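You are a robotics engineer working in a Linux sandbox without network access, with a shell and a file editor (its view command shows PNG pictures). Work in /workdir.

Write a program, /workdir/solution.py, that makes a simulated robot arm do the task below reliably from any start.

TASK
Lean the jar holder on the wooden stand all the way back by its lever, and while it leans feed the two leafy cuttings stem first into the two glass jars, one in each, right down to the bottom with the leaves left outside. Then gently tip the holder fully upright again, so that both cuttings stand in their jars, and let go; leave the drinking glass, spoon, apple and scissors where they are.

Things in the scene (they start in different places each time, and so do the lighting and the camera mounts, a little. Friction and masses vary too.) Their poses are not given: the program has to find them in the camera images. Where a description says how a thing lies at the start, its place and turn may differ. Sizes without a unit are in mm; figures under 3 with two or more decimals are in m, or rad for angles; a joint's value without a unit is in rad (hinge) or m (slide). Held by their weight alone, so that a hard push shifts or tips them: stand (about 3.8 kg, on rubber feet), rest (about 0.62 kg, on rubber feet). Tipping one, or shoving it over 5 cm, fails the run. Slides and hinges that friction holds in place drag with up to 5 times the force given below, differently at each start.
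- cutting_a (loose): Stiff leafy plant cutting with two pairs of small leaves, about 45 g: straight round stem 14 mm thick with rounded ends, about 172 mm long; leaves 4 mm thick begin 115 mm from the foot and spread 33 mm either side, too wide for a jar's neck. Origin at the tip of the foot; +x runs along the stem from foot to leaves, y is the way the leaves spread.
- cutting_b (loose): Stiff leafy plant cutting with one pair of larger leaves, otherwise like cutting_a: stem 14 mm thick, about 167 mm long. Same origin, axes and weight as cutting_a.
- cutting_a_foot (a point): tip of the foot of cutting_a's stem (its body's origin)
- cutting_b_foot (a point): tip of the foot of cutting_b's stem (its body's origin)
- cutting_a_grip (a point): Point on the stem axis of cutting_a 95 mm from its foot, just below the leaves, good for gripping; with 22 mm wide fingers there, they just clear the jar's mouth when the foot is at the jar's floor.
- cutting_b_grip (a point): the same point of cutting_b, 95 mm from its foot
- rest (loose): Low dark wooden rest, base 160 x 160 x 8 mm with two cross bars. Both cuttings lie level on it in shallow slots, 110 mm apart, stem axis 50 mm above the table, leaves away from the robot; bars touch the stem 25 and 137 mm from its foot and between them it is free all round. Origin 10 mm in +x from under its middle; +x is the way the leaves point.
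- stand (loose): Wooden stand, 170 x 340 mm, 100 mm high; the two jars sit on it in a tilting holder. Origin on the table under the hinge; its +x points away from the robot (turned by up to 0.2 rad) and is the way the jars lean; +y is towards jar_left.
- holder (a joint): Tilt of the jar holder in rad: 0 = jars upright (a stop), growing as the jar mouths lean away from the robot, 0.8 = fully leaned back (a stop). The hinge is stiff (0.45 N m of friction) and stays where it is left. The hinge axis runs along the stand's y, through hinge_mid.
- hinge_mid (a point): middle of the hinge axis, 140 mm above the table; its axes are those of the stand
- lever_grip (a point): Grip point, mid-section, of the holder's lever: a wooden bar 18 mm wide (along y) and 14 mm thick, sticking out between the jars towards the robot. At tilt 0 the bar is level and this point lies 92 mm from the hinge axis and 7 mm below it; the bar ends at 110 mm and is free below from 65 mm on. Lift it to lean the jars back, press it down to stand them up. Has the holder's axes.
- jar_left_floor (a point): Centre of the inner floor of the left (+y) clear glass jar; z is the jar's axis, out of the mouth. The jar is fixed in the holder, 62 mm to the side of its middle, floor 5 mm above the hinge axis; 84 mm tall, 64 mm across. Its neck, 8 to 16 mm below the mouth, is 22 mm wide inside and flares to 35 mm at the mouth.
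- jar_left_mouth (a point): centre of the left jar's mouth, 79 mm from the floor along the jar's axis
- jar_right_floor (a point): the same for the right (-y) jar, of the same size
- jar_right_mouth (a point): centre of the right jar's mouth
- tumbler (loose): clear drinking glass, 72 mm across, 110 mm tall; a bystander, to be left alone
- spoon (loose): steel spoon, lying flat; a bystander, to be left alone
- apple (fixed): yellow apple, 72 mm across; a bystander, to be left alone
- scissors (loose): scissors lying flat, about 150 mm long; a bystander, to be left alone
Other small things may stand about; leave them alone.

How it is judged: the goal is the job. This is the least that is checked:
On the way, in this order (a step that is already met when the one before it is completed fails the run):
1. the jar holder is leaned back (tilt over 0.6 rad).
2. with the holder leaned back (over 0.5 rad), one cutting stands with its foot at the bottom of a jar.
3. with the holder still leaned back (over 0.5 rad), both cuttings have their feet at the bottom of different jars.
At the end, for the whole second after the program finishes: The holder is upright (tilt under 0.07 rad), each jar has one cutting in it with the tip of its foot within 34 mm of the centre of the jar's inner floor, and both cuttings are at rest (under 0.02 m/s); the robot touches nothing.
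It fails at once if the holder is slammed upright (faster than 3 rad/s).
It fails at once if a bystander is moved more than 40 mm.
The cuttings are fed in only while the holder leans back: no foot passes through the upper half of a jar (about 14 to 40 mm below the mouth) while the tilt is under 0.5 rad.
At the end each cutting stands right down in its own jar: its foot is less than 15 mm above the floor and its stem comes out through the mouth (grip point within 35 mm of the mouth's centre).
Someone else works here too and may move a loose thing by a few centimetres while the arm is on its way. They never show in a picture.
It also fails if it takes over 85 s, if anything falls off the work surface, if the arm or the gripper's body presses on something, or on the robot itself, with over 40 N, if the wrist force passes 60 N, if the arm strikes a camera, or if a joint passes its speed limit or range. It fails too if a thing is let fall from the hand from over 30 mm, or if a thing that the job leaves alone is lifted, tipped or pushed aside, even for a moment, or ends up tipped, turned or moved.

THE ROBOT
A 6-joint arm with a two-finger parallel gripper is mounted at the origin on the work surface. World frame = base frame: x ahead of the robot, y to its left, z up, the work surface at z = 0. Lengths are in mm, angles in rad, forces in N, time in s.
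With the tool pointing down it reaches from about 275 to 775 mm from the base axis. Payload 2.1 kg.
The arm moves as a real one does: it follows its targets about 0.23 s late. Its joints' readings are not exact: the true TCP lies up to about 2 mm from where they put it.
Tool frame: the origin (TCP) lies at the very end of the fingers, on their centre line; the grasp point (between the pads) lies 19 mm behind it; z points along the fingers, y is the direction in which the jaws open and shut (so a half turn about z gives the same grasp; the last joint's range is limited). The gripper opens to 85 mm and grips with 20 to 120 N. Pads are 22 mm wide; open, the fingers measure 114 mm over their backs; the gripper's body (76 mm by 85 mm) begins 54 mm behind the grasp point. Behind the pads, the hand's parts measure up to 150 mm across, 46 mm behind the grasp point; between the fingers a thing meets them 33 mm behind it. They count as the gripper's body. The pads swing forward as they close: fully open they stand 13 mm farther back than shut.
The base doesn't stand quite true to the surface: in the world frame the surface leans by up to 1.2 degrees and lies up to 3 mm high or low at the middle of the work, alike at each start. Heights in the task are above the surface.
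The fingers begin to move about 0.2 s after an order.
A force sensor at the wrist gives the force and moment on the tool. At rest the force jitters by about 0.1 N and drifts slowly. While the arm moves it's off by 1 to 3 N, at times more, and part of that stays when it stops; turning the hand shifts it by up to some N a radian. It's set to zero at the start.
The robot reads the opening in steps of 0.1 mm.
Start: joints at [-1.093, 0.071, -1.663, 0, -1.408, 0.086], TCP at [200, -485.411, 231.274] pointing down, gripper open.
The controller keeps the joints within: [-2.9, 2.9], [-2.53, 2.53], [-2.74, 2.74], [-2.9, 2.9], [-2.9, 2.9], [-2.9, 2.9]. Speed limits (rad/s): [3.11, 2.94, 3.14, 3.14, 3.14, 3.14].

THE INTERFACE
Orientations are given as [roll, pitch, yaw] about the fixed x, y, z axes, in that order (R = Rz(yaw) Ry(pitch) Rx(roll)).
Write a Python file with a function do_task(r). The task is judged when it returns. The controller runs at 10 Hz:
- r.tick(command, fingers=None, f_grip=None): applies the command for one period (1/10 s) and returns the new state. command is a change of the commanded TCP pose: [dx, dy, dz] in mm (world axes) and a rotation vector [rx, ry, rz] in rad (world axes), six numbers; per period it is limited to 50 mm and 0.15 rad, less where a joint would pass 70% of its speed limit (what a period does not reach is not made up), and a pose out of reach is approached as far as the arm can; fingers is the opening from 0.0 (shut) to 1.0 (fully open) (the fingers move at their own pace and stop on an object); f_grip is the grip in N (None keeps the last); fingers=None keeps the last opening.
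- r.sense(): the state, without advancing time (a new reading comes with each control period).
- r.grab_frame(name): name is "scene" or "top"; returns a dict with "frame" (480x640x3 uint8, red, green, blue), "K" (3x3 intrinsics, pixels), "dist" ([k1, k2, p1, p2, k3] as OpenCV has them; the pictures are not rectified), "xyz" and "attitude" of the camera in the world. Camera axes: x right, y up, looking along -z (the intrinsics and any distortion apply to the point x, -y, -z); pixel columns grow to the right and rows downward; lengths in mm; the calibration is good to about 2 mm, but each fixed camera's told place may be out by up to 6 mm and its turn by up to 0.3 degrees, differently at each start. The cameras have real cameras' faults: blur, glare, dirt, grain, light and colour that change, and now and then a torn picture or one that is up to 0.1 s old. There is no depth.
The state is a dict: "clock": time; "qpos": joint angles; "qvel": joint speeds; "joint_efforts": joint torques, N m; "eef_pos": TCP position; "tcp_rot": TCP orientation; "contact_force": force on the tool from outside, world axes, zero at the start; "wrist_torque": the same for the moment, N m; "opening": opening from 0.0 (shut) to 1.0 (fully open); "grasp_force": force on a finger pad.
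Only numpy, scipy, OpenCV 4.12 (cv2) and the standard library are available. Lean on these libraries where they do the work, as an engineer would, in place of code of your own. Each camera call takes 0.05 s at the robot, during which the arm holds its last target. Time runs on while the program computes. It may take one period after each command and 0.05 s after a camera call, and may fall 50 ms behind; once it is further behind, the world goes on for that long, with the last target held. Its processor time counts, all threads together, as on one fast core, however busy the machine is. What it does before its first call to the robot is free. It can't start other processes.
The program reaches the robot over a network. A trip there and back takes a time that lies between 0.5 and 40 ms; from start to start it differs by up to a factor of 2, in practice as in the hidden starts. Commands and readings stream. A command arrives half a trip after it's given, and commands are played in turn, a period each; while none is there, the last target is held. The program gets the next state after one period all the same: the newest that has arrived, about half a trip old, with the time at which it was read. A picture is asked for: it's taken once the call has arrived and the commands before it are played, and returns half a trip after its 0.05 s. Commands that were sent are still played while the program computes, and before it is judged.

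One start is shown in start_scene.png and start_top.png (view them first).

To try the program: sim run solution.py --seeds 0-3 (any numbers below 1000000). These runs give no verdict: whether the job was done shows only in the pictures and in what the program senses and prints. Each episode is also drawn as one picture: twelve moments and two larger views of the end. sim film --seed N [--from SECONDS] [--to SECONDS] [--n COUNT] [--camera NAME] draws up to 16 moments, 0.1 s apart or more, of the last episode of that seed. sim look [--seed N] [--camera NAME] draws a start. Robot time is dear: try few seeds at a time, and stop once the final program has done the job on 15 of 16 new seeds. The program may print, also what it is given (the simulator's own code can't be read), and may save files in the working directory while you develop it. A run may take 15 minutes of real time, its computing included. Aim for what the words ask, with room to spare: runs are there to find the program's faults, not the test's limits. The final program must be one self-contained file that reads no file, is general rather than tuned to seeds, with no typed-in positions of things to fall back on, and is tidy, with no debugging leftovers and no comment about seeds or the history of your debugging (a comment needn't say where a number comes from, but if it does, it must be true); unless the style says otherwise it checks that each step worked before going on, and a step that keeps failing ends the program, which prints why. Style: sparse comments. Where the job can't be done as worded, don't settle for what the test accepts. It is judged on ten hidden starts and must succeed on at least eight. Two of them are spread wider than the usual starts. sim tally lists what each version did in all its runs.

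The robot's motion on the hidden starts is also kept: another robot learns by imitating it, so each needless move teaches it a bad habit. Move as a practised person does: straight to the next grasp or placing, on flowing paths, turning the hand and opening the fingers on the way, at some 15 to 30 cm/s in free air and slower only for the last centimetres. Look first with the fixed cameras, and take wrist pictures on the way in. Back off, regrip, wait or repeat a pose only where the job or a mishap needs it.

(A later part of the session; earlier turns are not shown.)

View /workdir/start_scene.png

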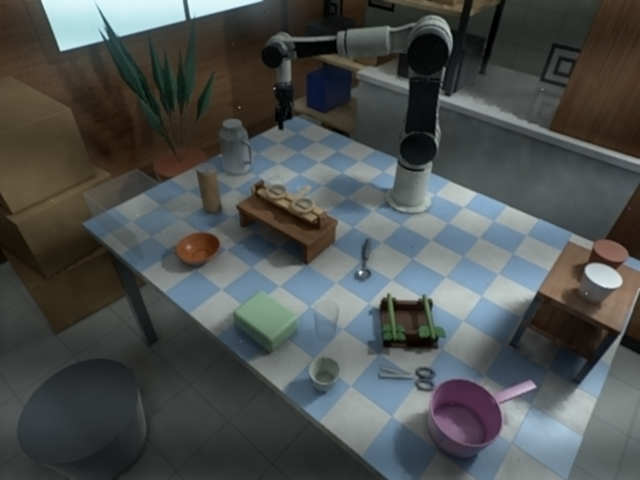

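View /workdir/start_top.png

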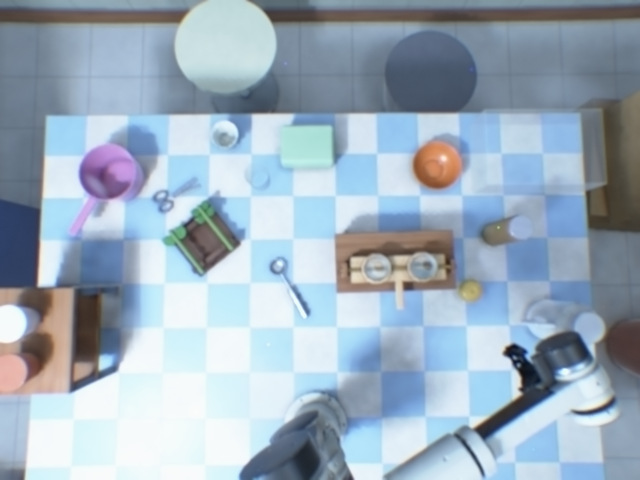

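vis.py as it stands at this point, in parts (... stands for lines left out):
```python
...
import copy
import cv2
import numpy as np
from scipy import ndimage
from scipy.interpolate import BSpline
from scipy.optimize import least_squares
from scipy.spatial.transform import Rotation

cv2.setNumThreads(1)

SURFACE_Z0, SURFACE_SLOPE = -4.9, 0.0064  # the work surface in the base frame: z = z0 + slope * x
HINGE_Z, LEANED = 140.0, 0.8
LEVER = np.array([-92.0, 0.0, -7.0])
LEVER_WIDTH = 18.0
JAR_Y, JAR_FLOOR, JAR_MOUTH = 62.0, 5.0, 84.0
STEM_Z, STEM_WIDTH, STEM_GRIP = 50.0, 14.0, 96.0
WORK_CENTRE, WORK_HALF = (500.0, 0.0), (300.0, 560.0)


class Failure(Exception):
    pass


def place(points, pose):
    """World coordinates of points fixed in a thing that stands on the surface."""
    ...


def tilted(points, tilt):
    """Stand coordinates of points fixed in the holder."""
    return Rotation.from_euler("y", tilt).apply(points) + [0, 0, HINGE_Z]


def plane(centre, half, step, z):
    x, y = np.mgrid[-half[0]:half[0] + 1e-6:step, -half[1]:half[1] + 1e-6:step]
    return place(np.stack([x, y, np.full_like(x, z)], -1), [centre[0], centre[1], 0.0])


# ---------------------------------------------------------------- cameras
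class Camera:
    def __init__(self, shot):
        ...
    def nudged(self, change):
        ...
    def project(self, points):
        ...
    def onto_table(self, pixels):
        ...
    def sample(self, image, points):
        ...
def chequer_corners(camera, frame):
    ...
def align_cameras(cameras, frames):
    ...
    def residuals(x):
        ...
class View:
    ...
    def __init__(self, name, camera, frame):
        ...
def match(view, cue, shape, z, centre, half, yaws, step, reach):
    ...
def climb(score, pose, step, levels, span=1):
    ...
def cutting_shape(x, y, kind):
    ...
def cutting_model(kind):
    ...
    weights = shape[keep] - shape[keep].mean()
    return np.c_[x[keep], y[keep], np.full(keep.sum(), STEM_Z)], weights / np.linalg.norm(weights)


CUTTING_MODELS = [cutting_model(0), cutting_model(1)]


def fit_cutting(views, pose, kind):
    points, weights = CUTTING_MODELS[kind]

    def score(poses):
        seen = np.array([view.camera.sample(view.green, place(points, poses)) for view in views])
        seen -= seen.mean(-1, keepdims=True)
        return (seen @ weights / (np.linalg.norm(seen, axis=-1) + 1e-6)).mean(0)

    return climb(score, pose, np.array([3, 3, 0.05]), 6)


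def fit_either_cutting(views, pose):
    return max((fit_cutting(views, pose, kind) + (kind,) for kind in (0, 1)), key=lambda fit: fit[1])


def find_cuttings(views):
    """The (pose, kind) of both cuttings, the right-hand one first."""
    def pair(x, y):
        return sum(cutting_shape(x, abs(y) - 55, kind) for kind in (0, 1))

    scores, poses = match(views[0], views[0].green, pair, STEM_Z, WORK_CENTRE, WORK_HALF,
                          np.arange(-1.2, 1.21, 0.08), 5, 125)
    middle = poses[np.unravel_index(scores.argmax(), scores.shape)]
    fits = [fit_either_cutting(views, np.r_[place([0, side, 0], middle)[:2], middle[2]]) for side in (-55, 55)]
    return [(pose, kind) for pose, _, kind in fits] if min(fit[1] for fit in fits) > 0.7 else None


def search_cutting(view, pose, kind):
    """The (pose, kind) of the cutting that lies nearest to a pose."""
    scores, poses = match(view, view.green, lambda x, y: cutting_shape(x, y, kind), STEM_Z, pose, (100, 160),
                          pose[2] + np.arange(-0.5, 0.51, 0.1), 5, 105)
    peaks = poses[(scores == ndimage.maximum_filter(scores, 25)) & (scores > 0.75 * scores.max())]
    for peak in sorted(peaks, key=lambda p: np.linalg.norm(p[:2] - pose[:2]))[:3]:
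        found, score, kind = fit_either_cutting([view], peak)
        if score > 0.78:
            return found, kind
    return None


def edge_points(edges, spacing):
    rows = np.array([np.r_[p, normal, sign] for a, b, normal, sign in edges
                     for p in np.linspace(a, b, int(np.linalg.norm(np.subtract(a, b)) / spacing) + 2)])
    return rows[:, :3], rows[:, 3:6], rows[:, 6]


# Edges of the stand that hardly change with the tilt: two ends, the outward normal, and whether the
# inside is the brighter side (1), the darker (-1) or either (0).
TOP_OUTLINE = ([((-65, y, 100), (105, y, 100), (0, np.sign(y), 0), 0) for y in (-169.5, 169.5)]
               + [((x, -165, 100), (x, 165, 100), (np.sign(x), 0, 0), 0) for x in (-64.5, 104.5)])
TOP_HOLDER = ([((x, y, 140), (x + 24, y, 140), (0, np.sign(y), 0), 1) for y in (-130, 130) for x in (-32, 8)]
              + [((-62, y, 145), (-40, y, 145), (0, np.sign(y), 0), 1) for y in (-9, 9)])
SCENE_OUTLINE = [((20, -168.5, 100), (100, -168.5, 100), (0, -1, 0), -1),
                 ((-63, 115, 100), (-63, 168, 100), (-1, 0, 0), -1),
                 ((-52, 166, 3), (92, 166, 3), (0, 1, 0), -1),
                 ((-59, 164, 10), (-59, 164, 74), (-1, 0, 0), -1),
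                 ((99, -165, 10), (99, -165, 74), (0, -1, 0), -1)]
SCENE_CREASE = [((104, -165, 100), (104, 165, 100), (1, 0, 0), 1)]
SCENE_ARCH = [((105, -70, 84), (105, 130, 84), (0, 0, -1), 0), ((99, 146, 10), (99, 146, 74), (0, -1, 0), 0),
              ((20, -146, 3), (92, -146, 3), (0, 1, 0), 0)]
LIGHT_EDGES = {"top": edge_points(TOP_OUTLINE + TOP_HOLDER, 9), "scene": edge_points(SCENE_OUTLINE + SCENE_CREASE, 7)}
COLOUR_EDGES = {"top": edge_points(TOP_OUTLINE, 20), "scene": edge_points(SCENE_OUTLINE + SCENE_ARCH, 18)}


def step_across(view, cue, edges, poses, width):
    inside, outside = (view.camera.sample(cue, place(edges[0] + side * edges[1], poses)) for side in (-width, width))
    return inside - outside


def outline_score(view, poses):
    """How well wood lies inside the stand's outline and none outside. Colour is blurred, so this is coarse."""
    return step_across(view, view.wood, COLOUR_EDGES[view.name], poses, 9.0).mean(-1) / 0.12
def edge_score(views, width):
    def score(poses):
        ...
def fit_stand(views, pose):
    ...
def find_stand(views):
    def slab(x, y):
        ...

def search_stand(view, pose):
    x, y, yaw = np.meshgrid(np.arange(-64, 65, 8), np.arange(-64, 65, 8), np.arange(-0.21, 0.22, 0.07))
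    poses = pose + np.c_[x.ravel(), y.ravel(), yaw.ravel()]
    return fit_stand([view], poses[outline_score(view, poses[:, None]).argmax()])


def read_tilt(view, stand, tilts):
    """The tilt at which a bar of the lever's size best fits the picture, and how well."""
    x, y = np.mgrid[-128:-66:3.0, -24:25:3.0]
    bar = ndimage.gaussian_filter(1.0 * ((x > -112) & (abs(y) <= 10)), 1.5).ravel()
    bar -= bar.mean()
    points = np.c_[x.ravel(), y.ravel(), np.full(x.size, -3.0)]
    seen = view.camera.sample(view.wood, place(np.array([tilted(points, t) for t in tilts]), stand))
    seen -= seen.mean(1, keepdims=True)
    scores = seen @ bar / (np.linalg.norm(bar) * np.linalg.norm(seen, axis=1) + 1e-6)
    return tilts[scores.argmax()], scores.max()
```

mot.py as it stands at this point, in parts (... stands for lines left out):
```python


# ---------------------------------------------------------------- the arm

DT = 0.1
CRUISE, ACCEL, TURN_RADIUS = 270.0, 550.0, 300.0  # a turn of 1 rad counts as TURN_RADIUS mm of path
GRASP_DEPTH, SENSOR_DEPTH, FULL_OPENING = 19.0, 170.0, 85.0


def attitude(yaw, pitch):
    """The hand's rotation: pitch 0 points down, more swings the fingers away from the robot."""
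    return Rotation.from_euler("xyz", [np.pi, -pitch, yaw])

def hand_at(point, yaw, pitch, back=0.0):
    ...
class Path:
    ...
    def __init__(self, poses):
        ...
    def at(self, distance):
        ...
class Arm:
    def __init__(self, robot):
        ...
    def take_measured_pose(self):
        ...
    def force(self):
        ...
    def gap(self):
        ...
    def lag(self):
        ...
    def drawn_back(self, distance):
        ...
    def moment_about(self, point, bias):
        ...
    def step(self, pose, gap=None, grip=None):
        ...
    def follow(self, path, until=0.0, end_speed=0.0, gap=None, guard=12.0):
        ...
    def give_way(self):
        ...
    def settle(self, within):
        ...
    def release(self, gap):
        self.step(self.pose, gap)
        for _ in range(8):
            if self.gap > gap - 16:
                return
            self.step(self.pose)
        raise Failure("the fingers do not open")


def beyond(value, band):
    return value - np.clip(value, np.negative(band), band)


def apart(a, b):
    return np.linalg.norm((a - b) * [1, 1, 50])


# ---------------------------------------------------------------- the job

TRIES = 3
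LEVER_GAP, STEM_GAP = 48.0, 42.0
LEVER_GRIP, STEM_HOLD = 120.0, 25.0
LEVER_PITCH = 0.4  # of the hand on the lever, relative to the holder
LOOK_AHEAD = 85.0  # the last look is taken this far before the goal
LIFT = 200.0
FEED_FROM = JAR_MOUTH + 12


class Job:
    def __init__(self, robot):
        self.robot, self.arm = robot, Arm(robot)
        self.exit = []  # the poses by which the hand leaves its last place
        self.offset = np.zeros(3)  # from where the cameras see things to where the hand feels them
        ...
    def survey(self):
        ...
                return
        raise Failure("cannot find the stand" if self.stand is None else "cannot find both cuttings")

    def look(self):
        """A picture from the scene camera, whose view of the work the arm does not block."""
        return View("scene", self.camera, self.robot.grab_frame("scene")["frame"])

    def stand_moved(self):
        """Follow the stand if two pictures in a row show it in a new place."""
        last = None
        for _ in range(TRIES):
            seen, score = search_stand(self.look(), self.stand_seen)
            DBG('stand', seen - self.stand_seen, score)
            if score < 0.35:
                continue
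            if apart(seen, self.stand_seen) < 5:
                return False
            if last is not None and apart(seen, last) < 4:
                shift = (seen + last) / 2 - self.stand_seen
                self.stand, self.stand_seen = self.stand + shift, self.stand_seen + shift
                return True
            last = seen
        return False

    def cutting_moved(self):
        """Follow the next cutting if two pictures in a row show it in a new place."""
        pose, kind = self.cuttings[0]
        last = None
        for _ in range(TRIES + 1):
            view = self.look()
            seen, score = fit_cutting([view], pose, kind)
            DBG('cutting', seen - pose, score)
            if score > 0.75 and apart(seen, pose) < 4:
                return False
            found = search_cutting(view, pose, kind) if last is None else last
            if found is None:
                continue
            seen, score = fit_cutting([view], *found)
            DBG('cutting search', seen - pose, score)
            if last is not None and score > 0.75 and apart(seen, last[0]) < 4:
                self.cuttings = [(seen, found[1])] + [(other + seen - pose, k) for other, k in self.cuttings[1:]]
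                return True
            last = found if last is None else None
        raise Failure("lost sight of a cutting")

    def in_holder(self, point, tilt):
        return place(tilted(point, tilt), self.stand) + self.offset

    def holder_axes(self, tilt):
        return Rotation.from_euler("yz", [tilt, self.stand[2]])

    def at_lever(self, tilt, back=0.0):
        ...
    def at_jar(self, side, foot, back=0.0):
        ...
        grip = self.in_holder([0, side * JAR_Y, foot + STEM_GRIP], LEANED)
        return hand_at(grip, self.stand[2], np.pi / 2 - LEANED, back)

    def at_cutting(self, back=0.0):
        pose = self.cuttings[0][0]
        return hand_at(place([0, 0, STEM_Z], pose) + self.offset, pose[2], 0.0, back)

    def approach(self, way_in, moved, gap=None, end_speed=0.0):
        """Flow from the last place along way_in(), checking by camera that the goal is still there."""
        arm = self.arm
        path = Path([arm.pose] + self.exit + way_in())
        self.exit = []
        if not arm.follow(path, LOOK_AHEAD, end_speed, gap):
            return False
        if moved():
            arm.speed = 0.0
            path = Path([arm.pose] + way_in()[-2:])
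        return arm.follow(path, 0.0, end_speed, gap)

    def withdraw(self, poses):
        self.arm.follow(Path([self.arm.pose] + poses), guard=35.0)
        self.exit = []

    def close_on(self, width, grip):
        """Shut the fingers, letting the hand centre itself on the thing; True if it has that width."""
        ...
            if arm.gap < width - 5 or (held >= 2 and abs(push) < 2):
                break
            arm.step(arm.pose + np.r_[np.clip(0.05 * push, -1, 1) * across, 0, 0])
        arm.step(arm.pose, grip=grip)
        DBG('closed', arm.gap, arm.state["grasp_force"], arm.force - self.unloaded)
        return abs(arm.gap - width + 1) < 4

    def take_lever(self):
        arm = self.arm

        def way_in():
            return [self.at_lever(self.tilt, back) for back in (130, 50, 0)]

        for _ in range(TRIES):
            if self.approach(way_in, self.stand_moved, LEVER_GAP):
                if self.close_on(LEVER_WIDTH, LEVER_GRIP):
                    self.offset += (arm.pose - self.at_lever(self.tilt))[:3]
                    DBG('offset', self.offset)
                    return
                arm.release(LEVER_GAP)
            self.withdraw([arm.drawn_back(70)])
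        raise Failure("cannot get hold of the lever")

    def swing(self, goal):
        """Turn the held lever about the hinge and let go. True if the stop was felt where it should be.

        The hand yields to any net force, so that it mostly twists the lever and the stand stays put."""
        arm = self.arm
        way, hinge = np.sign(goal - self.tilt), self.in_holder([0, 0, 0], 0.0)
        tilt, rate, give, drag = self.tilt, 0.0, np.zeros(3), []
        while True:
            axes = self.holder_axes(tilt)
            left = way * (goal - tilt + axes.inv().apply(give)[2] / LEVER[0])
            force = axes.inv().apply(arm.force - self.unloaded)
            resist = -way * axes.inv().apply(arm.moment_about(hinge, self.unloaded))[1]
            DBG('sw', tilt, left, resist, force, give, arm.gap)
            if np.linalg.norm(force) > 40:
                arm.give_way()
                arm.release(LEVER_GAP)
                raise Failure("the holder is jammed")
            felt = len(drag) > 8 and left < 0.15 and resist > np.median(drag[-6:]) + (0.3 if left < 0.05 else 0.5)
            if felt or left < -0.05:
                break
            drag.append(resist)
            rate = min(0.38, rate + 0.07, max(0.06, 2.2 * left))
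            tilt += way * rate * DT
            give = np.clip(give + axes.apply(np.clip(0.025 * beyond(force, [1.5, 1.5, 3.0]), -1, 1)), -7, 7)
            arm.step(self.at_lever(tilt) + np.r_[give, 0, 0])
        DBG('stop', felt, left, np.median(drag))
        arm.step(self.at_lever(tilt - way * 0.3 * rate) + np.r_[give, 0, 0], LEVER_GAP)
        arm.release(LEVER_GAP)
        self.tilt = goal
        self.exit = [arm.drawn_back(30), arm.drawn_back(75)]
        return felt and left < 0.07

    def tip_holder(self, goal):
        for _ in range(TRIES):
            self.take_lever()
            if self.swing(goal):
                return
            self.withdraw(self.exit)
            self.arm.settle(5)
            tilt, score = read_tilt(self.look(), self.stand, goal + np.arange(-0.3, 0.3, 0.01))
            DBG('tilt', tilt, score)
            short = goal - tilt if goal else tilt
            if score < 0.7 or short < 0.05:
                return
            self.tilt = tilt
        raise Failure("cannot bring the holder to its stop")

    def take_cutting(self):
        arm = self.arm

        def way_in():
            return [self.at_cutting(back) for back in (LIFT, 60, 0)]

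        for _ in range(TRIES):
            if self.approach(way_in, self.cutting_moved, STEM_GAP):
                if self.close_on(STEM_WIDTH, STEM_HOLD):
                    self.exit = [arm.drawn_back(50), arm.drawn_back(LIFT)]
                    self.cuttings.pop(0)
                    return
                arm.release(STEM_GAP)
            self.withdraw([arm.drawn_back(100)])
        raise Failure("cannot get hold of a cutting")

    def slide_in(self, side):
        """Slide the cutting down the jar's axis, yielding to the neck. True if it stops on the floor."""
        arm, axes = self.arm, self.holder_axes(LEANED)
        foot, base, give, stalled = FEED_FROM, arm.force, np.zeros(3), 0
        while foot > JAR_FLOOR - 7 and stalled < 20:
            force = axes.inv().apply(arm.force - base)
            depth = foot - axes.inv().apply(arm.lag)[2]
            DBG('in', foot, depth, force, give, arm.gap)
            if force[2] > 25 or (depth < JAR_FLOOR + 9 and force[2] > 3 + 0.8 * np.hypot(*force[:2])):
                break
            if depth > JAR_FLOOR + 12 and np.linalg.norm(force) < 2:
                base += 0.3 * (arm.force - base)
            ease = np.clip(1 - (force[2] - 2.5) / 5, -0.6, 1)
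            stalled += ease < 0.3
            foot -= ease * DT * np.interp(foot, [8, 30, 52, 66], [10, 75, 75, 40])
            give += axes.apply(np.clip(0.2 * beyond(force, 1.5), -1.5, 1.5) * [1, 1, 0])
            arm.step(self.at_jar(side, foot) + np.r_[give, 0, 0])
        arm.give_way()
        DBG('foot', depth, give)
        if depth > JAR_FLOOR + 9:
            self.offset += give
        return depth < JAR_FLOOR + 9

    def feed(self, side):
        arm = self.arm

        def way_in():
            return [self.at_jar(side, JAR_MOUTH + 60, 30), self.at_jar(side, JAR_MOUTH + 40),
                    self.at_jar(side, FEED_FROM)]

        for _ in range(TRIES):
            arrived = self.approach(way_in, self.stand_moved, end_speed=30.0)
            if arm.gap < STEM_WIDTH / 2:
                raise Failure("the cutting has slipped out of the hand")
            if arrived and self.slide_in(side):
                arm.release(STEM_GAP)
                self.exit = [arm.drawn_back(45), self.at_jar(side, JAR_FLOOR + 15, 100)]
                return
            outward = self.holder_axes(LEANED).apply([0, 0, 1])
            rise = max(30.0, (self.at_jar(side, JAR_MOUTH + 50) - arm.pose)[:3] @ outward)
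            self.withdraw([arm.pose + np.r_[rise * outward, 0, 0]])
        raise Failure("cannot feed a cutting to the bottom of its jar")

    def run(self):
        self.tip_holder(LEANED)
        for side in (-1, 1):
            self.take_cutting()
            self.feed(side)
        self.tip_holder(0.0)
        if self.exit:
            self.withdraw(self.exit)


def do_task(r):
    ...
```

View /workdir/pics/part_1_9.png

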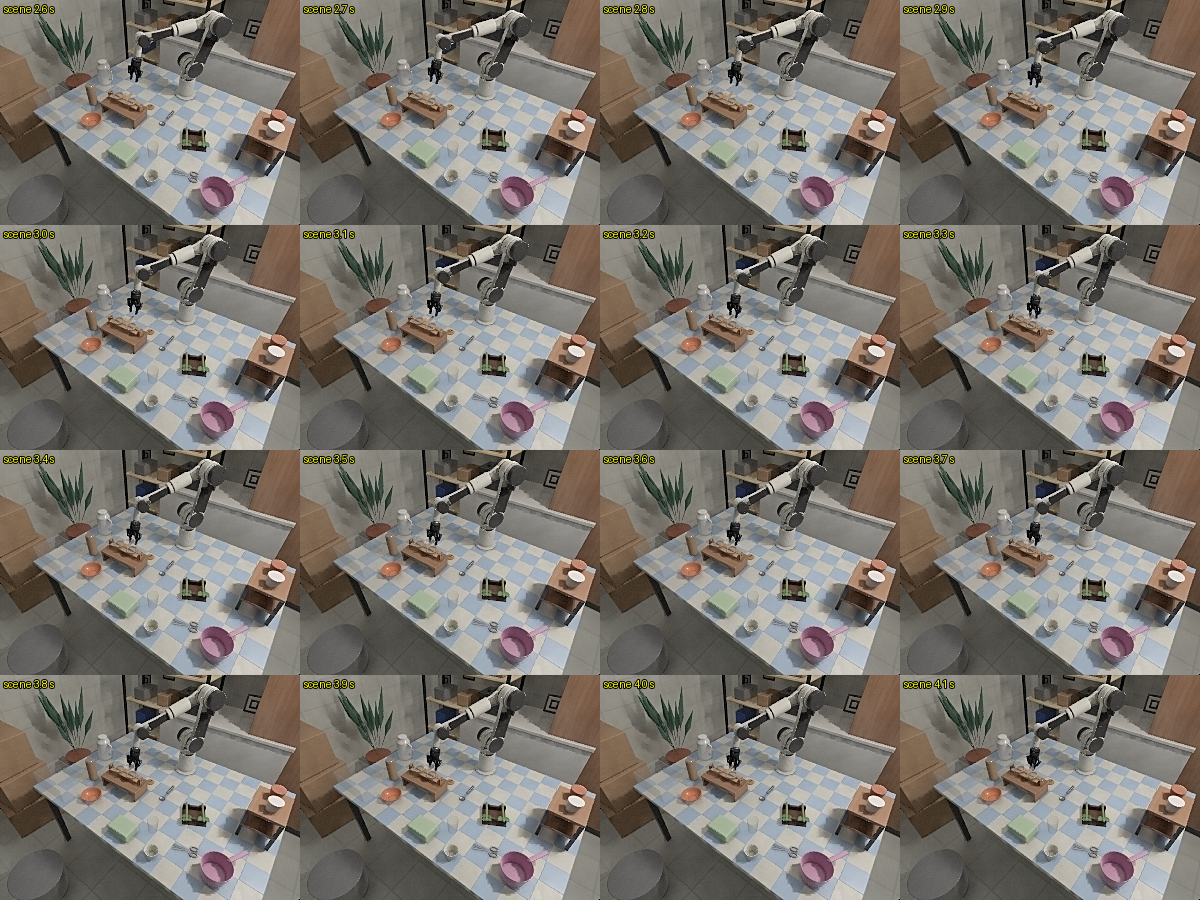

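```bash
cd /workdir; cat > m2.py <<'E'
from vis import *
import pickle,sys
np.set_printoptions(precision=2,suppress=True,linewidth=200)
N=('top','scene')
for key in sys.argv[1:]:
    LOG,FR,ST=pickle.load(open('d/run_%s.pkl'%key,'rb'));fr=[f[2]['frame'] for f in FR[:2]]
    cams=dict(zip(N,align_cameras([Camera(f[2]) for f in FR[:2]],fr)));V=lambda i:View(FR[i][1],cams[FR[i][1]],FR[i][2]['frame'])
    st=find_stand([V(0),V(1)]);print(key,[(round(FR[i][0]),np.array(read_tilt(V(i),search_stand(V(i),st)[0],np.arange(0,1,.01)))) for i in range(1,len(FR)-2)])
    t1=[l[0] for l in LOG if l[1]=='sw' and l[0]<12][-1];Y=Rotation.from_euler('z',-st[2]);h=place([0,0,140],st)
    for s,*_ in ST:
        if t1-1.3<s['clock']<t1+.55:
            e=Rotation.from_euler('xyz',s['tcp_rot']);z=e.apply([0,0,1]);g=Y.apply(s['eef_pos']-19*z-h)
            print('%.1f'%s['clock'],'hand %.3f pos %.3f r %.1f y %.1f'%(.4+e.as_euler('xyz')[1],np.arctan2(g[2],-g[0])+.076,np.hypot(g[0],g[2]),g[1]),Y.apply(s['contact_force']),Y.apply(s['wrist_torque']),round(s['grasp_force']))
E
python3 m2.py 415850 427255 434677
```

```text
415850 [(0, array([0.19, 0.7 ])), (2, array([0.19, 0.7 ])), (9, array([0.66, 0.64])), (12, array([0.67, 0.64])), (17, array([0.62, 0.62])), (25, array([0.67, 0.63])), (30, array([0.69, 0.72])), (36, array([0.66, 0.63]))]
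6.6 hand 0.766 pos 0.758 r 93.6 y 0.4 [-3.11  2.88  2.46] [ 0.62 -0.7  -0.1 ] 118
6.7 hand 0.773 pos 0.767 r 93.6 y 0.4 [-1.25  3.17  1.12] [ 0.71 -1.   -0.13] 118
6.8 hand 0.780 pos 0.774 r 93.7 y 0.4 [-0.03  3.23 -0.47] [ 0.8  -1.27 -0.14] 118
6.9 hand 0.786 pos 0.781 r 93.7 y 0.3 [ 0.99  4.02 -1.31] [ 0.87 -1.51 -0.18] 118
7.0 hand 0.792 pos 0.788 r 93.8 y 0.3 [ 1.37  3.8  -2.08] [ 0.93 -1.7  -0.2 ] 118
7.1 hand 0.798 pos 0.794 r 93.8 y 0.3 [ 2.09  4.45 -2.42] [ 0.99 -1.88 -0.22] 118
7.2 hand 0.804 pos 0.800 r 93.8 y 0.3 [ 2.2   4.45 -2.61] [ 0.97 -1.87 -0.21] 118
7.3 hand 0.810 pos 0.806 r 93.9 y 0.3 [ 2.31  4.29 -2.45] [ 0.97 -1.89 -0.21] 118
7.4 hand 0.817 pos 0.812 r 93.9 y 0.3 [ 2.75  4.52 -2.66] [ 0.96 -1.92 -0.2 ] 118
7.5 hand 0.823 pos 0.818 r 93.9 y 0.3 [ 2.54  4.27 -2.45] [ 0.95 -1.94 -0.2 ] 118
7.6 hand 0.829 pos 0.823 r 93.9 y 0.3 [ 2.71  4.05 -2.23] [ 0.93 -1.94 -0.18] 118
7.7 hand 0.835 pos 0.829 r 93.9 y 0.3 [ 2.56  4.17 -1.92] [ 0.89 -1.9  -0.17] 118
7.8 hand 0.841 pos 0.835 r 93.9 y 0.3 [ 1.97  3.5  -1.25] [ 0.85 -1.84 -0.15] 118
7.9 hand 0.847 pos 0.841 r 93.9 y 0.3 [ 1.55  3.31 -0.06] [ 0.79 -1.66 -0.12] 118
8.0 hand 0.850 pos 0.841 r 93.9 y 0.3 [0.59 3.49 5.19] [ 0.83 -1.19 -0.16] 119
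8.1 hand 0.847 pos 0.832 r 94.2 y 0.1 [-0.89  0.31 -0.02] [ 0.   -0.27  0.01] 0
8.2 hand 0.844 pos 0.829 r 94.2 y 0.1 [-0.74  0.4  -0.19] [ 0.   -0.26 -0.  ] 0
8.3 hand 0.841 pos 0.832 r 94.2 y 0.1 [-0.48  0.01 -0.22] [ 0.01 -0.27  0.  ] 0
427255 [(0, array([0.22, 0.71])), (3, array([0.23, 0.67])), (10, array([0.79, 0.59])), (12, array([0.37, 0.54])), (17, array([0.71, 0.58])), (24, array([0.35, 0.55])), (28, array([0.84, 0.63])), (34, array([0.72, 0.59]))]
6.8 hand 0.771 pos 0.756 r 92.9 y 0.5 [-3.98  1.36 -0.34] [ 0.57 -0.4  -0.02] 118
6.9 hand 0.778 pos 0.765 r 93.0 y 0.5 [-2.82  1.72 -1.89] [ 0.66 -0.57 -0.05] 118
7.0 hand 0.784 pos 0.773 r 93.0 y 0.5 [-1.92  2.46 -3.37] [ 0.76 -0.73 -0.09] 118
7.1 hand 0.790 pos 0.781 r 93.1 y 0.4 [-1.16  2.32 -4.66] [ 0.86 -0.86 -0.12] 118
7.2 hand 0.796 pos 0.787 r 93.1 y 0.4 [-1.12  3.15 -5.01] [ 0.94 -0.97 -0.15] 118
7.3 hand 0.802 pos 0.794 r 93.1 y 0.4 [-0.69  3.67 -5.18] [ 1.01 -1.08 -0.19] 118
7.4 hand 0.808 pos 0.800 r 93.1 y 0.4 [-0.47  4.27 -5.62] [ 1.08 -1.17 -0.23] 118
7.5 hand 0.815 pos 0.806 r 93.1 y 0.4 [-0.13  4.38 -5.63] [ 1.13 -1.25 -0.24] 118
7.6 hand 0.821 pos 0.812 r 93.2 y 0.4 [-0.09  3.96 -5.72] [ 1.12 -1.26 -0.24] 118
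7.7 hand 0.827 pos 0.817 r 93.2 y 0.4 [ 0.22  3.94 -5.46] [ 1.12 -1.29 -0.24] 118
7.8 hand 0.833 pos 0.823 r 93.2 y 0.4 [ 0.22  3.81 -5.41] [ 1.1  -1.31 -0.23] 118
7.9 hand 0.839 pos 0.829 r 93.2 y 0.4 [-0.19  3.59 -5.02] [ 1.06 -1.3  -0.21] 118
8.0 hand 0.845 pos 0.834 r 93.2 y 0.4 [-0.3   3.16 -5.  ] [ 1.01 -1.26 -0.19] 118
8.1 hand 0.851 pos 0.840 r 93.2 y 0.5 [-0.77  3.31 -4.45] [ 0.94 -1.16 -0.16] 118
8.2 hand 0.854 pos 0.841 r 93.2 y 0.4 [-0.95  3.29 -0.04] [ 0.98 -0.86 -0.2 ] 118
8.3 hand 0.850 pos 0.837 r 93.1 y 0.2 [ 0.02 -0.62  0.04] [ 0.02 -0.28  0.01] 0
8.4 hand 0.846 pos 0.838 r 93.5 y 0.1 [ 0.13 -0.65  0.71] [ 0.02 -0.28  0.  ] 0
8.5 hand 0.844 pos 0.837 r 93.5 y 0.3 [ 0.04 -0.73  0.09] [ 0.02 -0.27  0.01] 0
434677 [(0, array([0.06, 0.9 ])), (3, array([0.07, 0.91])), (9, array([0.72, 0.86])), (14, array([0.68, 0.85])), (20, array([0.7 , 0.78])), (25, array([0.88, 0.57])), (30, array([0.68, 0.87]))]
5.5 hand 0.419 pos 0.393 r 92.6 y -0.3 [-7.14 -3.51 -2.17] [-0.59  0.43 -0.03] 118
5.6 hand 0.474 pos 0.447 r 92.6 y -0.3 [-8.55 -2.81 -0.68] [-0.4   0.49  0.01] 118
5.7 hand 0.530 pos 0.501 r 92.6 y -0.3 [-7.93 -1.21  0.57] [-0.25  0.51  0.01] 118
5.8 hand 0.584 pos 0.554 r 92.6 y -0.3 [-9.36 -1.58  2.79] [-0.13  0.66  0.01] 118
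5.9 hand 0.632 pos 0.600 r 92.6 y -0.3 [-10.53  -0.93   4.03] [-0.02  0.79 -0.  ] 118
6.0 hand 0.672 pos 0.639 r 92.6 y -0.3 [-9.56 -0.95  3.84] [0.03 0.76 0.  ] 118
6.1 hand 0.703 pos 0.671 r 92.7 y -0.3 [-8.53 -0.69  3.31] [0.04 0.6  0.01] 118
6.2 hand 0.727 pos 0.696 r 92.7 y -0.3 [-7.98 -0.94  1.94] [0.02 0.36 0.02] 118
6.3 hand 0.745 pos 0.716 r 92.7 y -0.3 [-6.31 -1.25  0.47] [0.01 0.12 0.05] 118
6.4 hand 0.759 pos 0.731 r 92.7 y -0.3 [-4.91 -1.27 -1.01] [-0.01 -0.11  0.05] 118
6.5 hand 0.769 pos 0.742 r 92.7 y -0.3 [-3.71 -1.06 -2.76] [ 0.04 -0.34  0.05] 118
6.6 hand 0.777 pos 0.753 r 92.7 y -0.3 [-3.69 -0.58 -7.74] [ 0.09 -0.6   0.04] 117
6.7 hand 0.783 pos 0.760 r 92.6 y -0.3 [ -2.94  -0.8  -10.25] [ 0.17 -1.09  0.03] 117
6.8 hand 0.789 pos 0.770 r 92.5 y -0.4 [ -0.72   0.04 -12.35] [ 0.32 -1.55 -0.04] 117
6.9 hand 0.792 pos 0.774 r 92.4 y -0.4 [ -1.52   1.04 -11.91] [ 0.46 -1.47 -0.1 ] 117
7.0 hand 0.790 pos 0.775 r 93.1 y -0.8 [ 0.26 -1.2  -0.57] [-0.06 -0.26  0.06] 0
7.1 hand 0.785 pos 0.783 r 93.7 y -1.2 [-0.09 -1.15  0.29] [-0.04 -0.25  0.03] 0
7.2 hand 0.783 pos 0.779 r 93.7 y -1.2 [ 0.03 -1.11 -0.12] [-0.04 -0.25  0.04] 0
```

```bash
cd /workdir; cat > m3.py <<'E'
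from vis import *
import pickle,sys,glob
np.set_printoptions(precision=2,suppress=True,linewidth=200)
N=('top','scene');ts=np.arange(-.05,.35,.005)
def edges(view,st,ts):
    E=edge_points([((-108,-9,0),(-62,-9,0),(0,-1,0),0),((-108,9,0),(-62,9,0),(0,1,0),0),((-108,9,-14),(-70,9,-14),(0,0,-1),0),((-110,-7,0),(-110,7,0),(-1,0,0),0),((-110,9,-2),(-110,9,-12),(-1,0,0),0)],4)
    v=[view.camera.sample(view.light,place(np.array([tilted(E[0]+s*E[1],t) for t in ts]),st)) for s in(-2,2)]
    g=abs(v[0]-v[1]);return (g/(g+.08)).mean(1)
def chroma(view,st,ts):
    return np.array([read_tilt(view,st,np.array([t]))[1] for t in ts])
truth={'431042':.07,'447577':.17,'434677':.10,'426703':.03,'415850':.14,'427255':.15}
for f in sorted(glob.glob('d/run_*')):
    LOG,FR,ST=pickle.load(open(f,'rb'));fr=[f[2]['frame'] for f in FR[:2]]
    cams=dict(zip(N,align_cameras([Camera(f[2]) for f in FR[:2]],fr)));V=lambda i:View(FR[i][1],cams[FR[i][1]],FR[i][2]['frame'])
    st=find_stand([V(0),V(1)]);o=[]
    for i in(1,2):
        e=edges(V(i),st,ts);c=chroma(V(i),st,ts);o+=[ts[c.argmax()],ts[e.argmax()],ts[(e+c).argmax()],e.max()]
    tt=[l[0] for l in LOG if l[1]=='sw' and l[0]<12][5:-4];Y=Rotation.from_euler('z',-st[2]);h=place([0,0,140],st);A=[];b=[]
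    for s,*_ in ST:
        if s['clock'] in tt:
            z=Y.apply(Rotation.from_euler('xyz',s['tcp_rot']).apply([0,0,1]));F=Y.apply(s['contact_force'])
            b.append(Y.apply(s['wrist_torque']+np.cross(s['eef_pos']-h,s['contact_force'])/1000)[1]);A.append([np.cross(z,F)[1]/1000,1,z[0]])
    x=np.linalg.lstsq(np.array(A),np.array(b))[0]
    print(f,truth.get(f[6:-4]),np.array(o),x)
E
python3 m3.py
```

```text
d/run_415850.pkl 0.14 [0.18 0.13 0.15 0.38 0.19 0.14 0.15 0.35] [185.43  -1.2    0.43]
d/run_426703.pkl 0.03 [-0.    0.05  0.03  0.36 -0.01 -0.05 -0.02  0.4 ] [185.72  -1.3    0.71]
d/run_427255.pkl 0.15 [0.21 0.12 0.15 0.26 0.22 0.11 0.19 0.31] [191.91  -1.05   0.47]
d/run_430791.pkl None [0.12 0.08 0.1  0.4  0.12 0.08 0.1  0.44] [186.07  -0.55   0.42]
d/run_431042.pkl 0.07 [0.08 0.06 0.07 0.39 0.08 0.07 0.08 0.4 ] [257.16  -1.5    1.44]
d/run_434677.pkl 0.1 [0.05 0.1  0.08 0.42 0.06 0.11 0.08 0.42] [185.02  -1.14   0.14]
d/run_445671.pkl None [0.11 0.08 0.11 0.25 0.11 0.06 0.11 0.23] [163.31  -1.46   0.68]
d/run_447577.pkl 0.17 [0.18 0.16 0.19 0.57 0.19 0.2  0.2  0.54] [184.88  -0.54   0.15]
```

```bash
cd /workdir; python3 - <<'E'
s=open('vis.py').read()
def rep(a,b):
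    global s
    assert a in s,a
    s=s.replace(a,b)
rep("-4.9, 0.0064","-3.6, 0.0064")
a=s.index('def read_tilt')
s=s[:a]+'''def read_tilt(view, stand, tilts):
    """The tilt at which the lever's colour and edges best fit the scene camera's picture."""
    def sample(cue, points):
        return view.camera.sample(cue, place(np.array([tilted(points, tilt) for tilt in tilts]), stand))

    x, y = np.mgrid[-128:-66:3.0, -24:25:3.0]
    bar = ndimage.gaussian_filter(1.0 * ((x > -112) & (abs(y) <= 10)), 1.5).ravel()
    bar -= bar.mean()
    seen = sample(view.wood, np.c_[x.ravel(), y.ravel(), np.full(x.size, -3.0)])
    seen -= seen.mean(1, keepdims=True)
    colour = seen @ bar / (np.linalg.norm(bar) * np.linalg.norm(seen, axis=1) + 1e-6)
    points, normals, _ = LEVER_EDGES
    step = abs(sample(view.light, points - 2 * normals) - sample(view.light, points + 2 * normals))
    return tilts[np.argmax(colour + 1.4 * (step / (step + 0.08)).mean(1))]
'''
rep('''SCENE_ARCH, 18)}
''','''SCENE_ARCH, 18)}
LEVER_EDGES = edge_points([((-108, -9, 0), (-62, -9, 0), (0, -1, 0), 0), ((-108, 9, 0), (-62, 9, 0), (0, 1, 0), 0),
                           ((-108, 9, -14), (-70, 9, -14), (0, 0, -1), 0), ((-110, -7, 0), (-110, 7, 0), (-1, 0, 0), 0),
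                           ((-110, 9, -2), (-110, 9, -12), (-1, 0, 0), 0)], 4)
''')
rep('''    return fit_stand([view], poses[outline_score(view, poses[:, None]).argmax()])''','''    pose, score = fit_stand([view], poses[outline_score(view, poses[:, None]).argmax()])
    DBG('stand fit', score)
    return pose if score > 0.3 else None''')
a=s.index('def find_cuttings');b=s.index('def edge_points')
s=s[:a]+'''def find_cuttings(views):
    """The poses of both cuttings, the right-hand one first."""
    def pair(x, y):
        return sum(cutting_shape(x, abs(y) - 55, kind) for kind in (0, 1))

    scores, poses = match(views[0], views[0].green, pair, STEM_Z, WORK_CENTRE, WORK_HALF,
                          np.arange(-1.2, 1.21, 0.08), 5, 125)
    middle = poses[np.unravel_index(scores.argmax(), scores.shape)]
    fits = [fit_cutting(views, np.r_[place([0, side, 0], middle)[:2], middle[2]]) for side in (-55, 55)]
    return [pose for pose, _ in fits] if min(score for _, score in fits) > 0.7 else None


def search_cutting(view, pose):
    """The pose of the cutting that lies nearest to a pose."""
    def either(x, y):
        return cutting_shape(x, y, 0) + cutting_shape(x, y, 1)

    found, score = fit_cutting([view], pose)
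    DBG('cutting fit', found - pose, score)
    if score > 0.72 and apart(found, pose) < STILL:
        return found
    scores, poses = match(view, view.green, either, STEM_Z, pose, (100, 160),
                          pose[2] + np.arange(-0.4, 0.41, 0.1), 5, 105)
    peaks = poses[(scores == ndimage.maximum_filter(scores, 25)) & (scores > 0.75 * scores.max())]
    for peak in sorted(peaks, key=lambda p: apart(p, pose))[:2]:
        found, score = fit_cutting([view], peak)
        DBG('cutting search', found - pose, score)
        if score > 0.72:
            return found
    return None


'''+s[b:]
a=s.index('def fit_cutting');b=s.index('def find_cuttings')
s=s[:a]+'''def fit_cutting(views, pose):
    def fit(points, weights):
        def score(poses):
            seen = np.array([view.camera.sample(view.green, place(points, poses)) for view in views])
            seen -= seen.mean(-1, keepdims=True)
            return (seen @ weights / (np.linalg.norm(seen, axis=-1) + 1e-6)).mean(0)
        return climb(score, pose, np.array([3, 3, 0.05]), 6)

    return max((fit(*model) for model in CUTTING_MODELS), key=lambda result: result[1])


'''+s[b:]
rep('''def plane(centre''','''def apart(a, b):
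    """Distance between two things' poses, their turn included."""
    return np.linalg.norm((a - b) * [1, 1, 50])


def plane(centre''')
rep('''(300.0, 560.0)
''','''(300.0, 560.0)
STILL = 4.5  # a thing seen nearer than this to its last place has not been moved
''')
open('vis.py','w').write(s)

s=open('mot.py').read()
rep('''

def apart(a, b):
    return np.linalg.norm((a - b) * [1, 1, 50])
''','')
rep("19.0, 170.0, 85.0","19.0, 186.0, 85.0")
rep("48.0, 42.0","60.0, 48.0")
rep("LOOK_AHEAD = 85.0  # the last look is taken this far before the goal","LOOK_AHEAD = 30.0  # the goal is checked by camera this far before it is reached")
rep("0.01))[0]","0.01))")
rep('''        self.step(self.pose, gap)
        for _ in range(8):
            if self.gap > gap - 16:
                return
            self.step(self.pose)
''','''        free = min(self.gap + 6, gap - 5)
        for _ in range(10):
            self.step(self.pose, gap)
            if self.gap > free:
                return
''')
a=s.index('    def stand_moved');b=s.index('    def in_holder')
s=s[:a]+'''    def shift_of(self, search, known):
        """How far a thing has been moved, once it lies still again; None if it is not seen to have moved."""
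        last, misses = None, 0
        for _ in range(12):
            seen = search(self.look(), known)
            if seen is None:
                misses += 1
                if misses == 2:
                    break
                continue
            DBG('seen', seen - known)
            if apart(seen, known) < STILL:
                break
            if last is not None and apart(seen, last) < 2:
                return seen - known
            last = seen
        return None

    def stand_moved(self):
        shift = self.shift_of(search_stand, self.stand_seen)
        if shift is not None:
            self.stand, self.stand_seen = self.stand + shift, self.stand_seen + shift
        return shift is not None

    def cutting_moved(self):
        shift = self.shift_of(search_cutting, self.cuttings[0])
        if shift is not None:
            self.cuttings = [pose + shift for pose in self.cuttings]
        return shift is not None

'''+s[b:]
rep("self.cuttings[0][0]","self.cuttings[0]")
a=s.index('    def approach');b=s.index('    def withdraw')
s=s[:a]+'''    def approach(self, via, goal, moved, gap=None, end_speed=0.0):
        """Flow from the last place past via to goal(0), where goal(d) lies d before it on the way in."""
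        arm = self.arm
        path = Path([arm.pose] + self.exit + [via, goal(45), goal(0)])
        self.exit = []
        if not arm.follow(path, LOOK_AHEAD, end_speed, gap):
            return False
        if moved():
            arm.speed = 0.0
            path = Path([arm.pose, goal(LOOK_AHEAD), goal(0)])
        return arm.follow(path, 0.0, end_speed, gap)

    def grasp(self, height, goal, moved, gap, width, grip):
        """Come down on a bar from a height and grip it; False, with the hand drawn back, if that keeps failing."""
        arm = self.arm
        for attempt in range(TRIES):
            if attempt:
                moved()
            arrived = self.approach(goal(60 if attempt else height), goal, moved, gap)
            if arrived and moved():
                aside = abs((goal(0) - arm.pose)[:3] @ arm.rotation.apply([0, 1, 0]))
                over = [arm.drawn_back(45), goal(45)] if aside > (gap - width) / 2 + 3 else []
                arrived = arm.follow(Path([arm.pose] + over + [goal(0)]))
            if arrived:
                if self.close_on(width, grip):
                    return True
                arm.release(gap)
            self.withdraw([arm.drawn_back(80)])
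        return False

'''+s[b:]
a=s.index('    def take_lever');b=s.index('    def slide_in')
s=s[:a]+'''    def swing(self, goal):
        """Turn the held lever about the hinge to its stop and let go. False if it slips from the fingers.

        The hand yields to any net force, so that it mostly twists the lever and the stand stays put."""
        arm = self.arm
        way, hinge = np.sign(goal - self.tilt), self.in_holder([0, 0, 0], 0.0)
        creep = 0.09 if way > 0 else 0.06
        tilt, rate, give, drag = self.tilt, 0.0, np.zeros(3), []
        while True:
            axes = self.holder_axes(tilt)
            left = way * (goal - tilt + axes.inv().apply(give)[2] / LEVER[0])
            force = axes.inv().apply(arm.force - self.unloaded)
            resist = -way * axes.inv().apply(arm.moment_about(hinge, self.unloaded))[1]
            DBG('sw', tilt, left, resist, force, give, arm.gap)
            held, jammed = arm.gap > LEVER_WIDTH - 6, np.linalg.norm(force) > 40
            at_stop = len(drag) > 8 and left < 0.15 and resist > np.median(drag[-6:]) + 0.25 + rate
            if at_stop or jammed or not held or left < -OVERTRAVEL:
                break
            drag.append(resist)
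            rate = min(0.38, rate + 0.07, max(creep, 2.2 * left))
            tilt += way * rate * DT
            give = np.clip(give + axes.apply(np.clip(0.025 * beyond(force, [1.5, 1.5, 5.0]), -1, 1)), -7, 7)
            arm.step(self.at_lever(tilt) + np.r_[give, 0, 0])
        DBG('stop', at_stop, left, np.median(drag))
        arm.step(self.at_lever(tilt - way * 0.3 * rate) + np.r_[give, 0, 0], LEVER_GAP)
        arm.release(LEVER_GAP)
        done = held and left < 0.15
        self.tilt = goal if done else tilt
        self.exit = [arm.drawn_back(30), arm.drawn_back(75)]
        return done

    def tip_holder(self, goal):
        def at_lever(back):
            return self.at_lever(self.tilt, back)

        for _ in range(TRIES):
            if not self.grasp(130, at_lever, self.stand_moved, LEVER_GAP, LEVER_WIDTH, LEVER_GRIP):
                raise Failure("cannot get hold of the lever")
            self.offset += (self.arm.pose - at_lever(0))[:3]
            DBG('offset', self.offset)
            if self.swing(goal):
                return
            self.withdraw(self.exit)
            self.tilt = read_tilt(self.look(), self.stand, np.clip(self.tilt + np.arange(-0.2, 0.2, 0.01), 0, LEANED))
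        raise Failure("cannot bring the holder to its stop")

    def take_cutting(self):
        if not self.grasp(LIFT, self.at_cutting, self.cutting_moved, STEM_GAP, STEM_WIDTH, STEM_HOLD):
            raise Failure("cannot get hold of a cutting")
        self.exit = [self.arm.drawn_back(50), self.arm.drawn_back(LIFT)]
        self.cuttings.pop(0)

'''+s[b:]
rep('''        def way_in():
            return [self.at_jar(side, JAR_MOUTH + 60, 30), self.at_jar(side, JAR_MOUTH + 40),
                    self.at_jar(side, FEED_FROM)]
''','''        def at_mouth(out):
            return self.at_jar(side, FEED_FROM + 0.8 * out)
''')
rep("self.approach(way_in, self.stand_moved, end_speed=30.0)","self.approach(self.at_jar(side, JAR_MOUTH + 65, 25), at_mouth, self.stand_moved, end_speed=30.0)")
rep('''        if self.exit:
            self.withdraw(self.exit)''','''        self.withdraw(self.exit)''')
rep("LIFT = 200.0\n","LIFT = 200.0\nOVERTRAVEL = 0.1  # the holder is at its stop by then, even if the drag hides it\n")
open('mot.py','w').write(s)
E
cat vis.py mot.py devtail.py > dev.py; sim run dev.py --seeds 7-10
```

```text
seed 7: ran (43.92 s, 0.19 s of it while the program computed)
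  peaks (forces smoothed over 0.04 s; joint_speed as a share of its limit): {'wrist_N': 19.3, 'joint_speed': 0.37}
  printed:
    key 415850
    0.0 survey [ 594.87 -206.8    -0.21] [0.17 0.17 0.  ] 0.14 [465.67 328.49   0.39] [423.26 430.5    0.4 ]
    2.8 stand fit 0.45
    2.8 seen [-0.17 -0.17 -0.  ]
    3.5 stand fit 0.45
    3.5 seen [-0.17 -0.17 -0.  ]
    4.9 closed 15.97 116.91 [-6.24  0.91 10.56]
    4.9 offset [-0.13 -0.61  0.  ]
    7.9 stop True -0.04 1.02
    11.3 cutting fit [ 0.69 -0.23  0.  ] 0.95
    11.3 seen [ 0.69 -0.23  0.  ]
    12.0 cutting fit [ 0.88 -0.23  0.02] 0.91
    12.0 seen [ 0.88 -0.23  0.02]
    12.9 closed 12.99 24.3 [ 0.05 -0.78  2.48]
    16.7 stand fit 0.43
    16.7 seen [ 0.03  0.02 -0.  ]
    19.7 foot 4.54 [0. 0. 0.]
    24.0 cutting fit [0.41 0.49 0.01] 0.93
    24.0 seen [0.41 0.49 0.01]
    24.7 cutting fit [0.85 0.16 0.01] 0.87
    24.7 seen [0.85 0.16 0.01]
    25.6 closed 12.99 24.3 [ 0.32 -0.45  3.44]
    29.4 stand fit 0.39
    29.4 seen [-1.09 -1.26 -0.  ]
    32.5 foot 4.85 [0. 0. 0.]
    35.1 stand fit 0.37
    35.1 seen [ 0.01 -0.51 -0.  ]
    35.8 stand fit 0.38
    35.8 seen [-0.31 -0.83  0.  ]
    37.2 closed 16.08 116.97 [1.19 0.43 2.27]
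    37.2 offset [0.13 0.62 0.  ]
    41.1 stop True -0.05 1.19
seed 8: ran (39.07 s, 0.07 s of it while the program computed)
  peaks (forces smoothed over 0.04 s; joint_speed as a share of its limit): {'wrist_N': 19.44, 'joint_speed': 0.45}; upsets: ['stand was moved 16 mm at 3.2 s']
  printed:
    key 430791
    0.0 survey [ 493.15 -136.53    0.27] [-0.48  0.32 -0.01] 0.1 [524.84 229.49  -0.16] [543.7  337.91  -0.16]
    2.9 stand fit 0.71
    2.9 seen [0.79 0.4  0.  ]
    3.6 stand fit 0.69
    3.6 seen [ 9.   13.63  0.  ]
    3.6 stand fit 0.69
    3.6 seen [ 9.   13.63  0.  ]
    5.2 closed 15.97 116.95 [-4.82 -1.97  4.42]
    5.2 offset [0. 0. 0.]
    8.1 stop True -0.02 1.02
    11.0 cutting fit [ 2.02 -2.61  0.06] 0.86
    11.0 seen [ 2.02 -2.61  0.06]
    11.7 cutting fit [ 2.31 -0.82  0.  ] 0.86
    11.7 seen [ 2.31 -0.82  0.  ]
    12.5 closed 12.99 24.29 [-0.34  0.47  2.47]
    15.3 stand fit 0.71
    15.3 seen [ 0.91  0.44 -0.  ]
    18.0 foot 7.38 [0. 0. 0.]
    21.5 cutting fit [ 0.69 -0.98  0.01] 0.9
    21.5 seen [ 0.69 -0.98  0.01]
    22.2 cutting fit [ 0.88 -0.39 -0.02] 0.9
    22.2 seen [ 0.88 -0.39 -0.02]
    23.1 closed 12.99 24.29 [-0.16 -0.33  2.8 ]
    25.8 stand fit 0.7
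    25.8 seen [0.68 0.59 0.  ]
    28.6 foot 7.45 [0. 0. 0.]
    31.2 stand fit 0.69
    31.2 seen [0.6  0.42 0.  ]
    31.9 stand fit 0.65
    31.9 seen [ 0.34  0.42 -0.  ]
    32.8 closed 15.87 117.42 [ 3.11 -1.82  3.05]
    32.8 offset [0. 0. 0.]
    36.3 stop True -0.02 1.11
seed 9: ran (42.88 s, 0.17 s of it while the program computed)
  peaks (forces smoothed over 0.04 s; joint_speed as a share of its limit): {'wrist_N': 19.76, 'joint_speed': 0.27}; upsets: ['stand was moved 22 mm at 2.9 s']
  printed:
    key 445671
    0.0 survey [ 509.16 -241.2     0.03] [0.51 0.19 0.  ] 0.11 [476.72 282.14   0.49] [421.77 378.78   0.49]
    2.7 stand fit 0.68
    2.7 seen [-0.    0.32  0.  ]
    3.4 stand fit 0.61
    3.4 seen [-20.12 -11.8    0.01]
    3.4 stand fit 0.61
    3.4 seen [-20.12 -11.8    0.01]
    5.6 closed 16.08 117.03 [ 1.02 -0.2   2.81]
    5.6 offset [ 0.05 -1.21  0.  ]
    8.4 stop True -0.02 1.04
    11.8 cutting fit [-0.65 -0.49 -0.01] 0.93
    11.8 seen [-0.65 -0.49 -0.01]
    12.5 cutting fit [-0.23  0.82 -0.02] 0.88
    12.5 seen [-0.23  0.82 -0.02]
    13.4 closed 12.99 24.25 [ 0.64 -1.3   2.18]
    16.9 stand fit 0.64
    16.9 seen [ 1.18  2.   -0.01]
    19.7 foot 7.85 [0. 0. 0.]
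    23.9 cutting fit [-0.98  0.85  0.02] 0.92
    23.9 seen [-0.98  0.85  0.02]
    24.6 cutting fit [-0.69  1.21 -0.01] 0.87
    24.6 seen [-0.69  1.21 -0.01]
    25.5 closed 12.99 24.23 [ 0.12 -0.59  4.2 ]
    29.0 stand fit 0.61
    29.0 seen [ 1.53  2.32 -0.01]
    31.9 foot 7.18 [0. 0. 0.]
    34.5 stand fit 0.61
    34.5 seen [ 1.2   2.03 -0.02]
    35.2 stand fit 0.6
    35.2 seen [ 1.48  2.32 -0.01]
    36.5 closed 15.97 117.92 [2.13 0.85 3.15]
    36.5 offset [ 0.02 -0.53  0.  ]
    40.1 stop True -0.03 1.17
seed 10: ran (40.7 s, 0.19 s of it while the program computed)
  peaks (forces smoothed over 0.04 s; joint_speed as a share of its limit): {'wrist_N': 22.62, 'joint_speed': 0.35}
  printed:
    key 427255
    0.0 survey [ 573.86 -210.21   -0.07] [ 0.49  0.68 -0.  ] 0.15 [547.66 257.59   0.07] [539.7  367.33   0.08]
    2.9 stand fit 0.66
    2.9 seen [-0.17  0.    0.  ]
    3.5 stand fit 0.65
    3.5 seen [-0.17  0.    0.  ]
    4.5 closed 15.87 116.94 [-6.66 -0.24 10.32]
    4.5 offset [0. 0. 0.]
    7.5 stop True -0.04 1.22
    10.6 cutting fit [-0.23 -0.49  0.01] 0.94
    10.6 seen [-0.23 -0.49  0.01]
    11.3 cutting fit [ 1.87 -0.49  0.02] 0.9
    11.3 seen [ 1.87 -0.49  0.02]
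    12.2 closed 12.99 24.3 [-0.56 -0.01  2.35]
    15.5 stand fit 0.63
    15.5 seen [0.38 0.   0.  ]
    18.4 foot 6.2 [-0.06  0.    0.06]
    22.3 cutting fit [-0.92  0.41 -0.02] 0.91
    22.3 seen [-0.92  0.41 -0.02]
    23.0 cutting fit [ 1.59 -0.23 -0.02] 0.87
    23.0 seen [ 1.59 -0.23 -0.02]
    23.9 closed 12.99 24.3 [-0.07  0.18  2.45]
    27.1 stand fit 0.6
    27.1 seen [0.21 0.29 0.  ]
    30.1 foot 6.04 [0. 0. 0.]
    32.7 stand fit 0.56
    32.7 seen [0.62 0.19 0.  ]
    33.4 stand fit 0.55
    33.4 seen [0.81 0.   0.01]
    34.3 closed 15.87 117.39 [1.21 0.43 1.97]
    34.3 offset [0. 0. 0.]
    37.9 stop True -0.03 1.13
seed 7 drawn, picture: /workdir/pics/film_26_7.png
seed 8 drawn, picture: /workdir/pics/film_26_8.png
seed 9 drawn, picture: /workdir/pics/film_26_9.png
seed 10 drawn, picture: /workdir/pics/film_26_10.png
4 run
```

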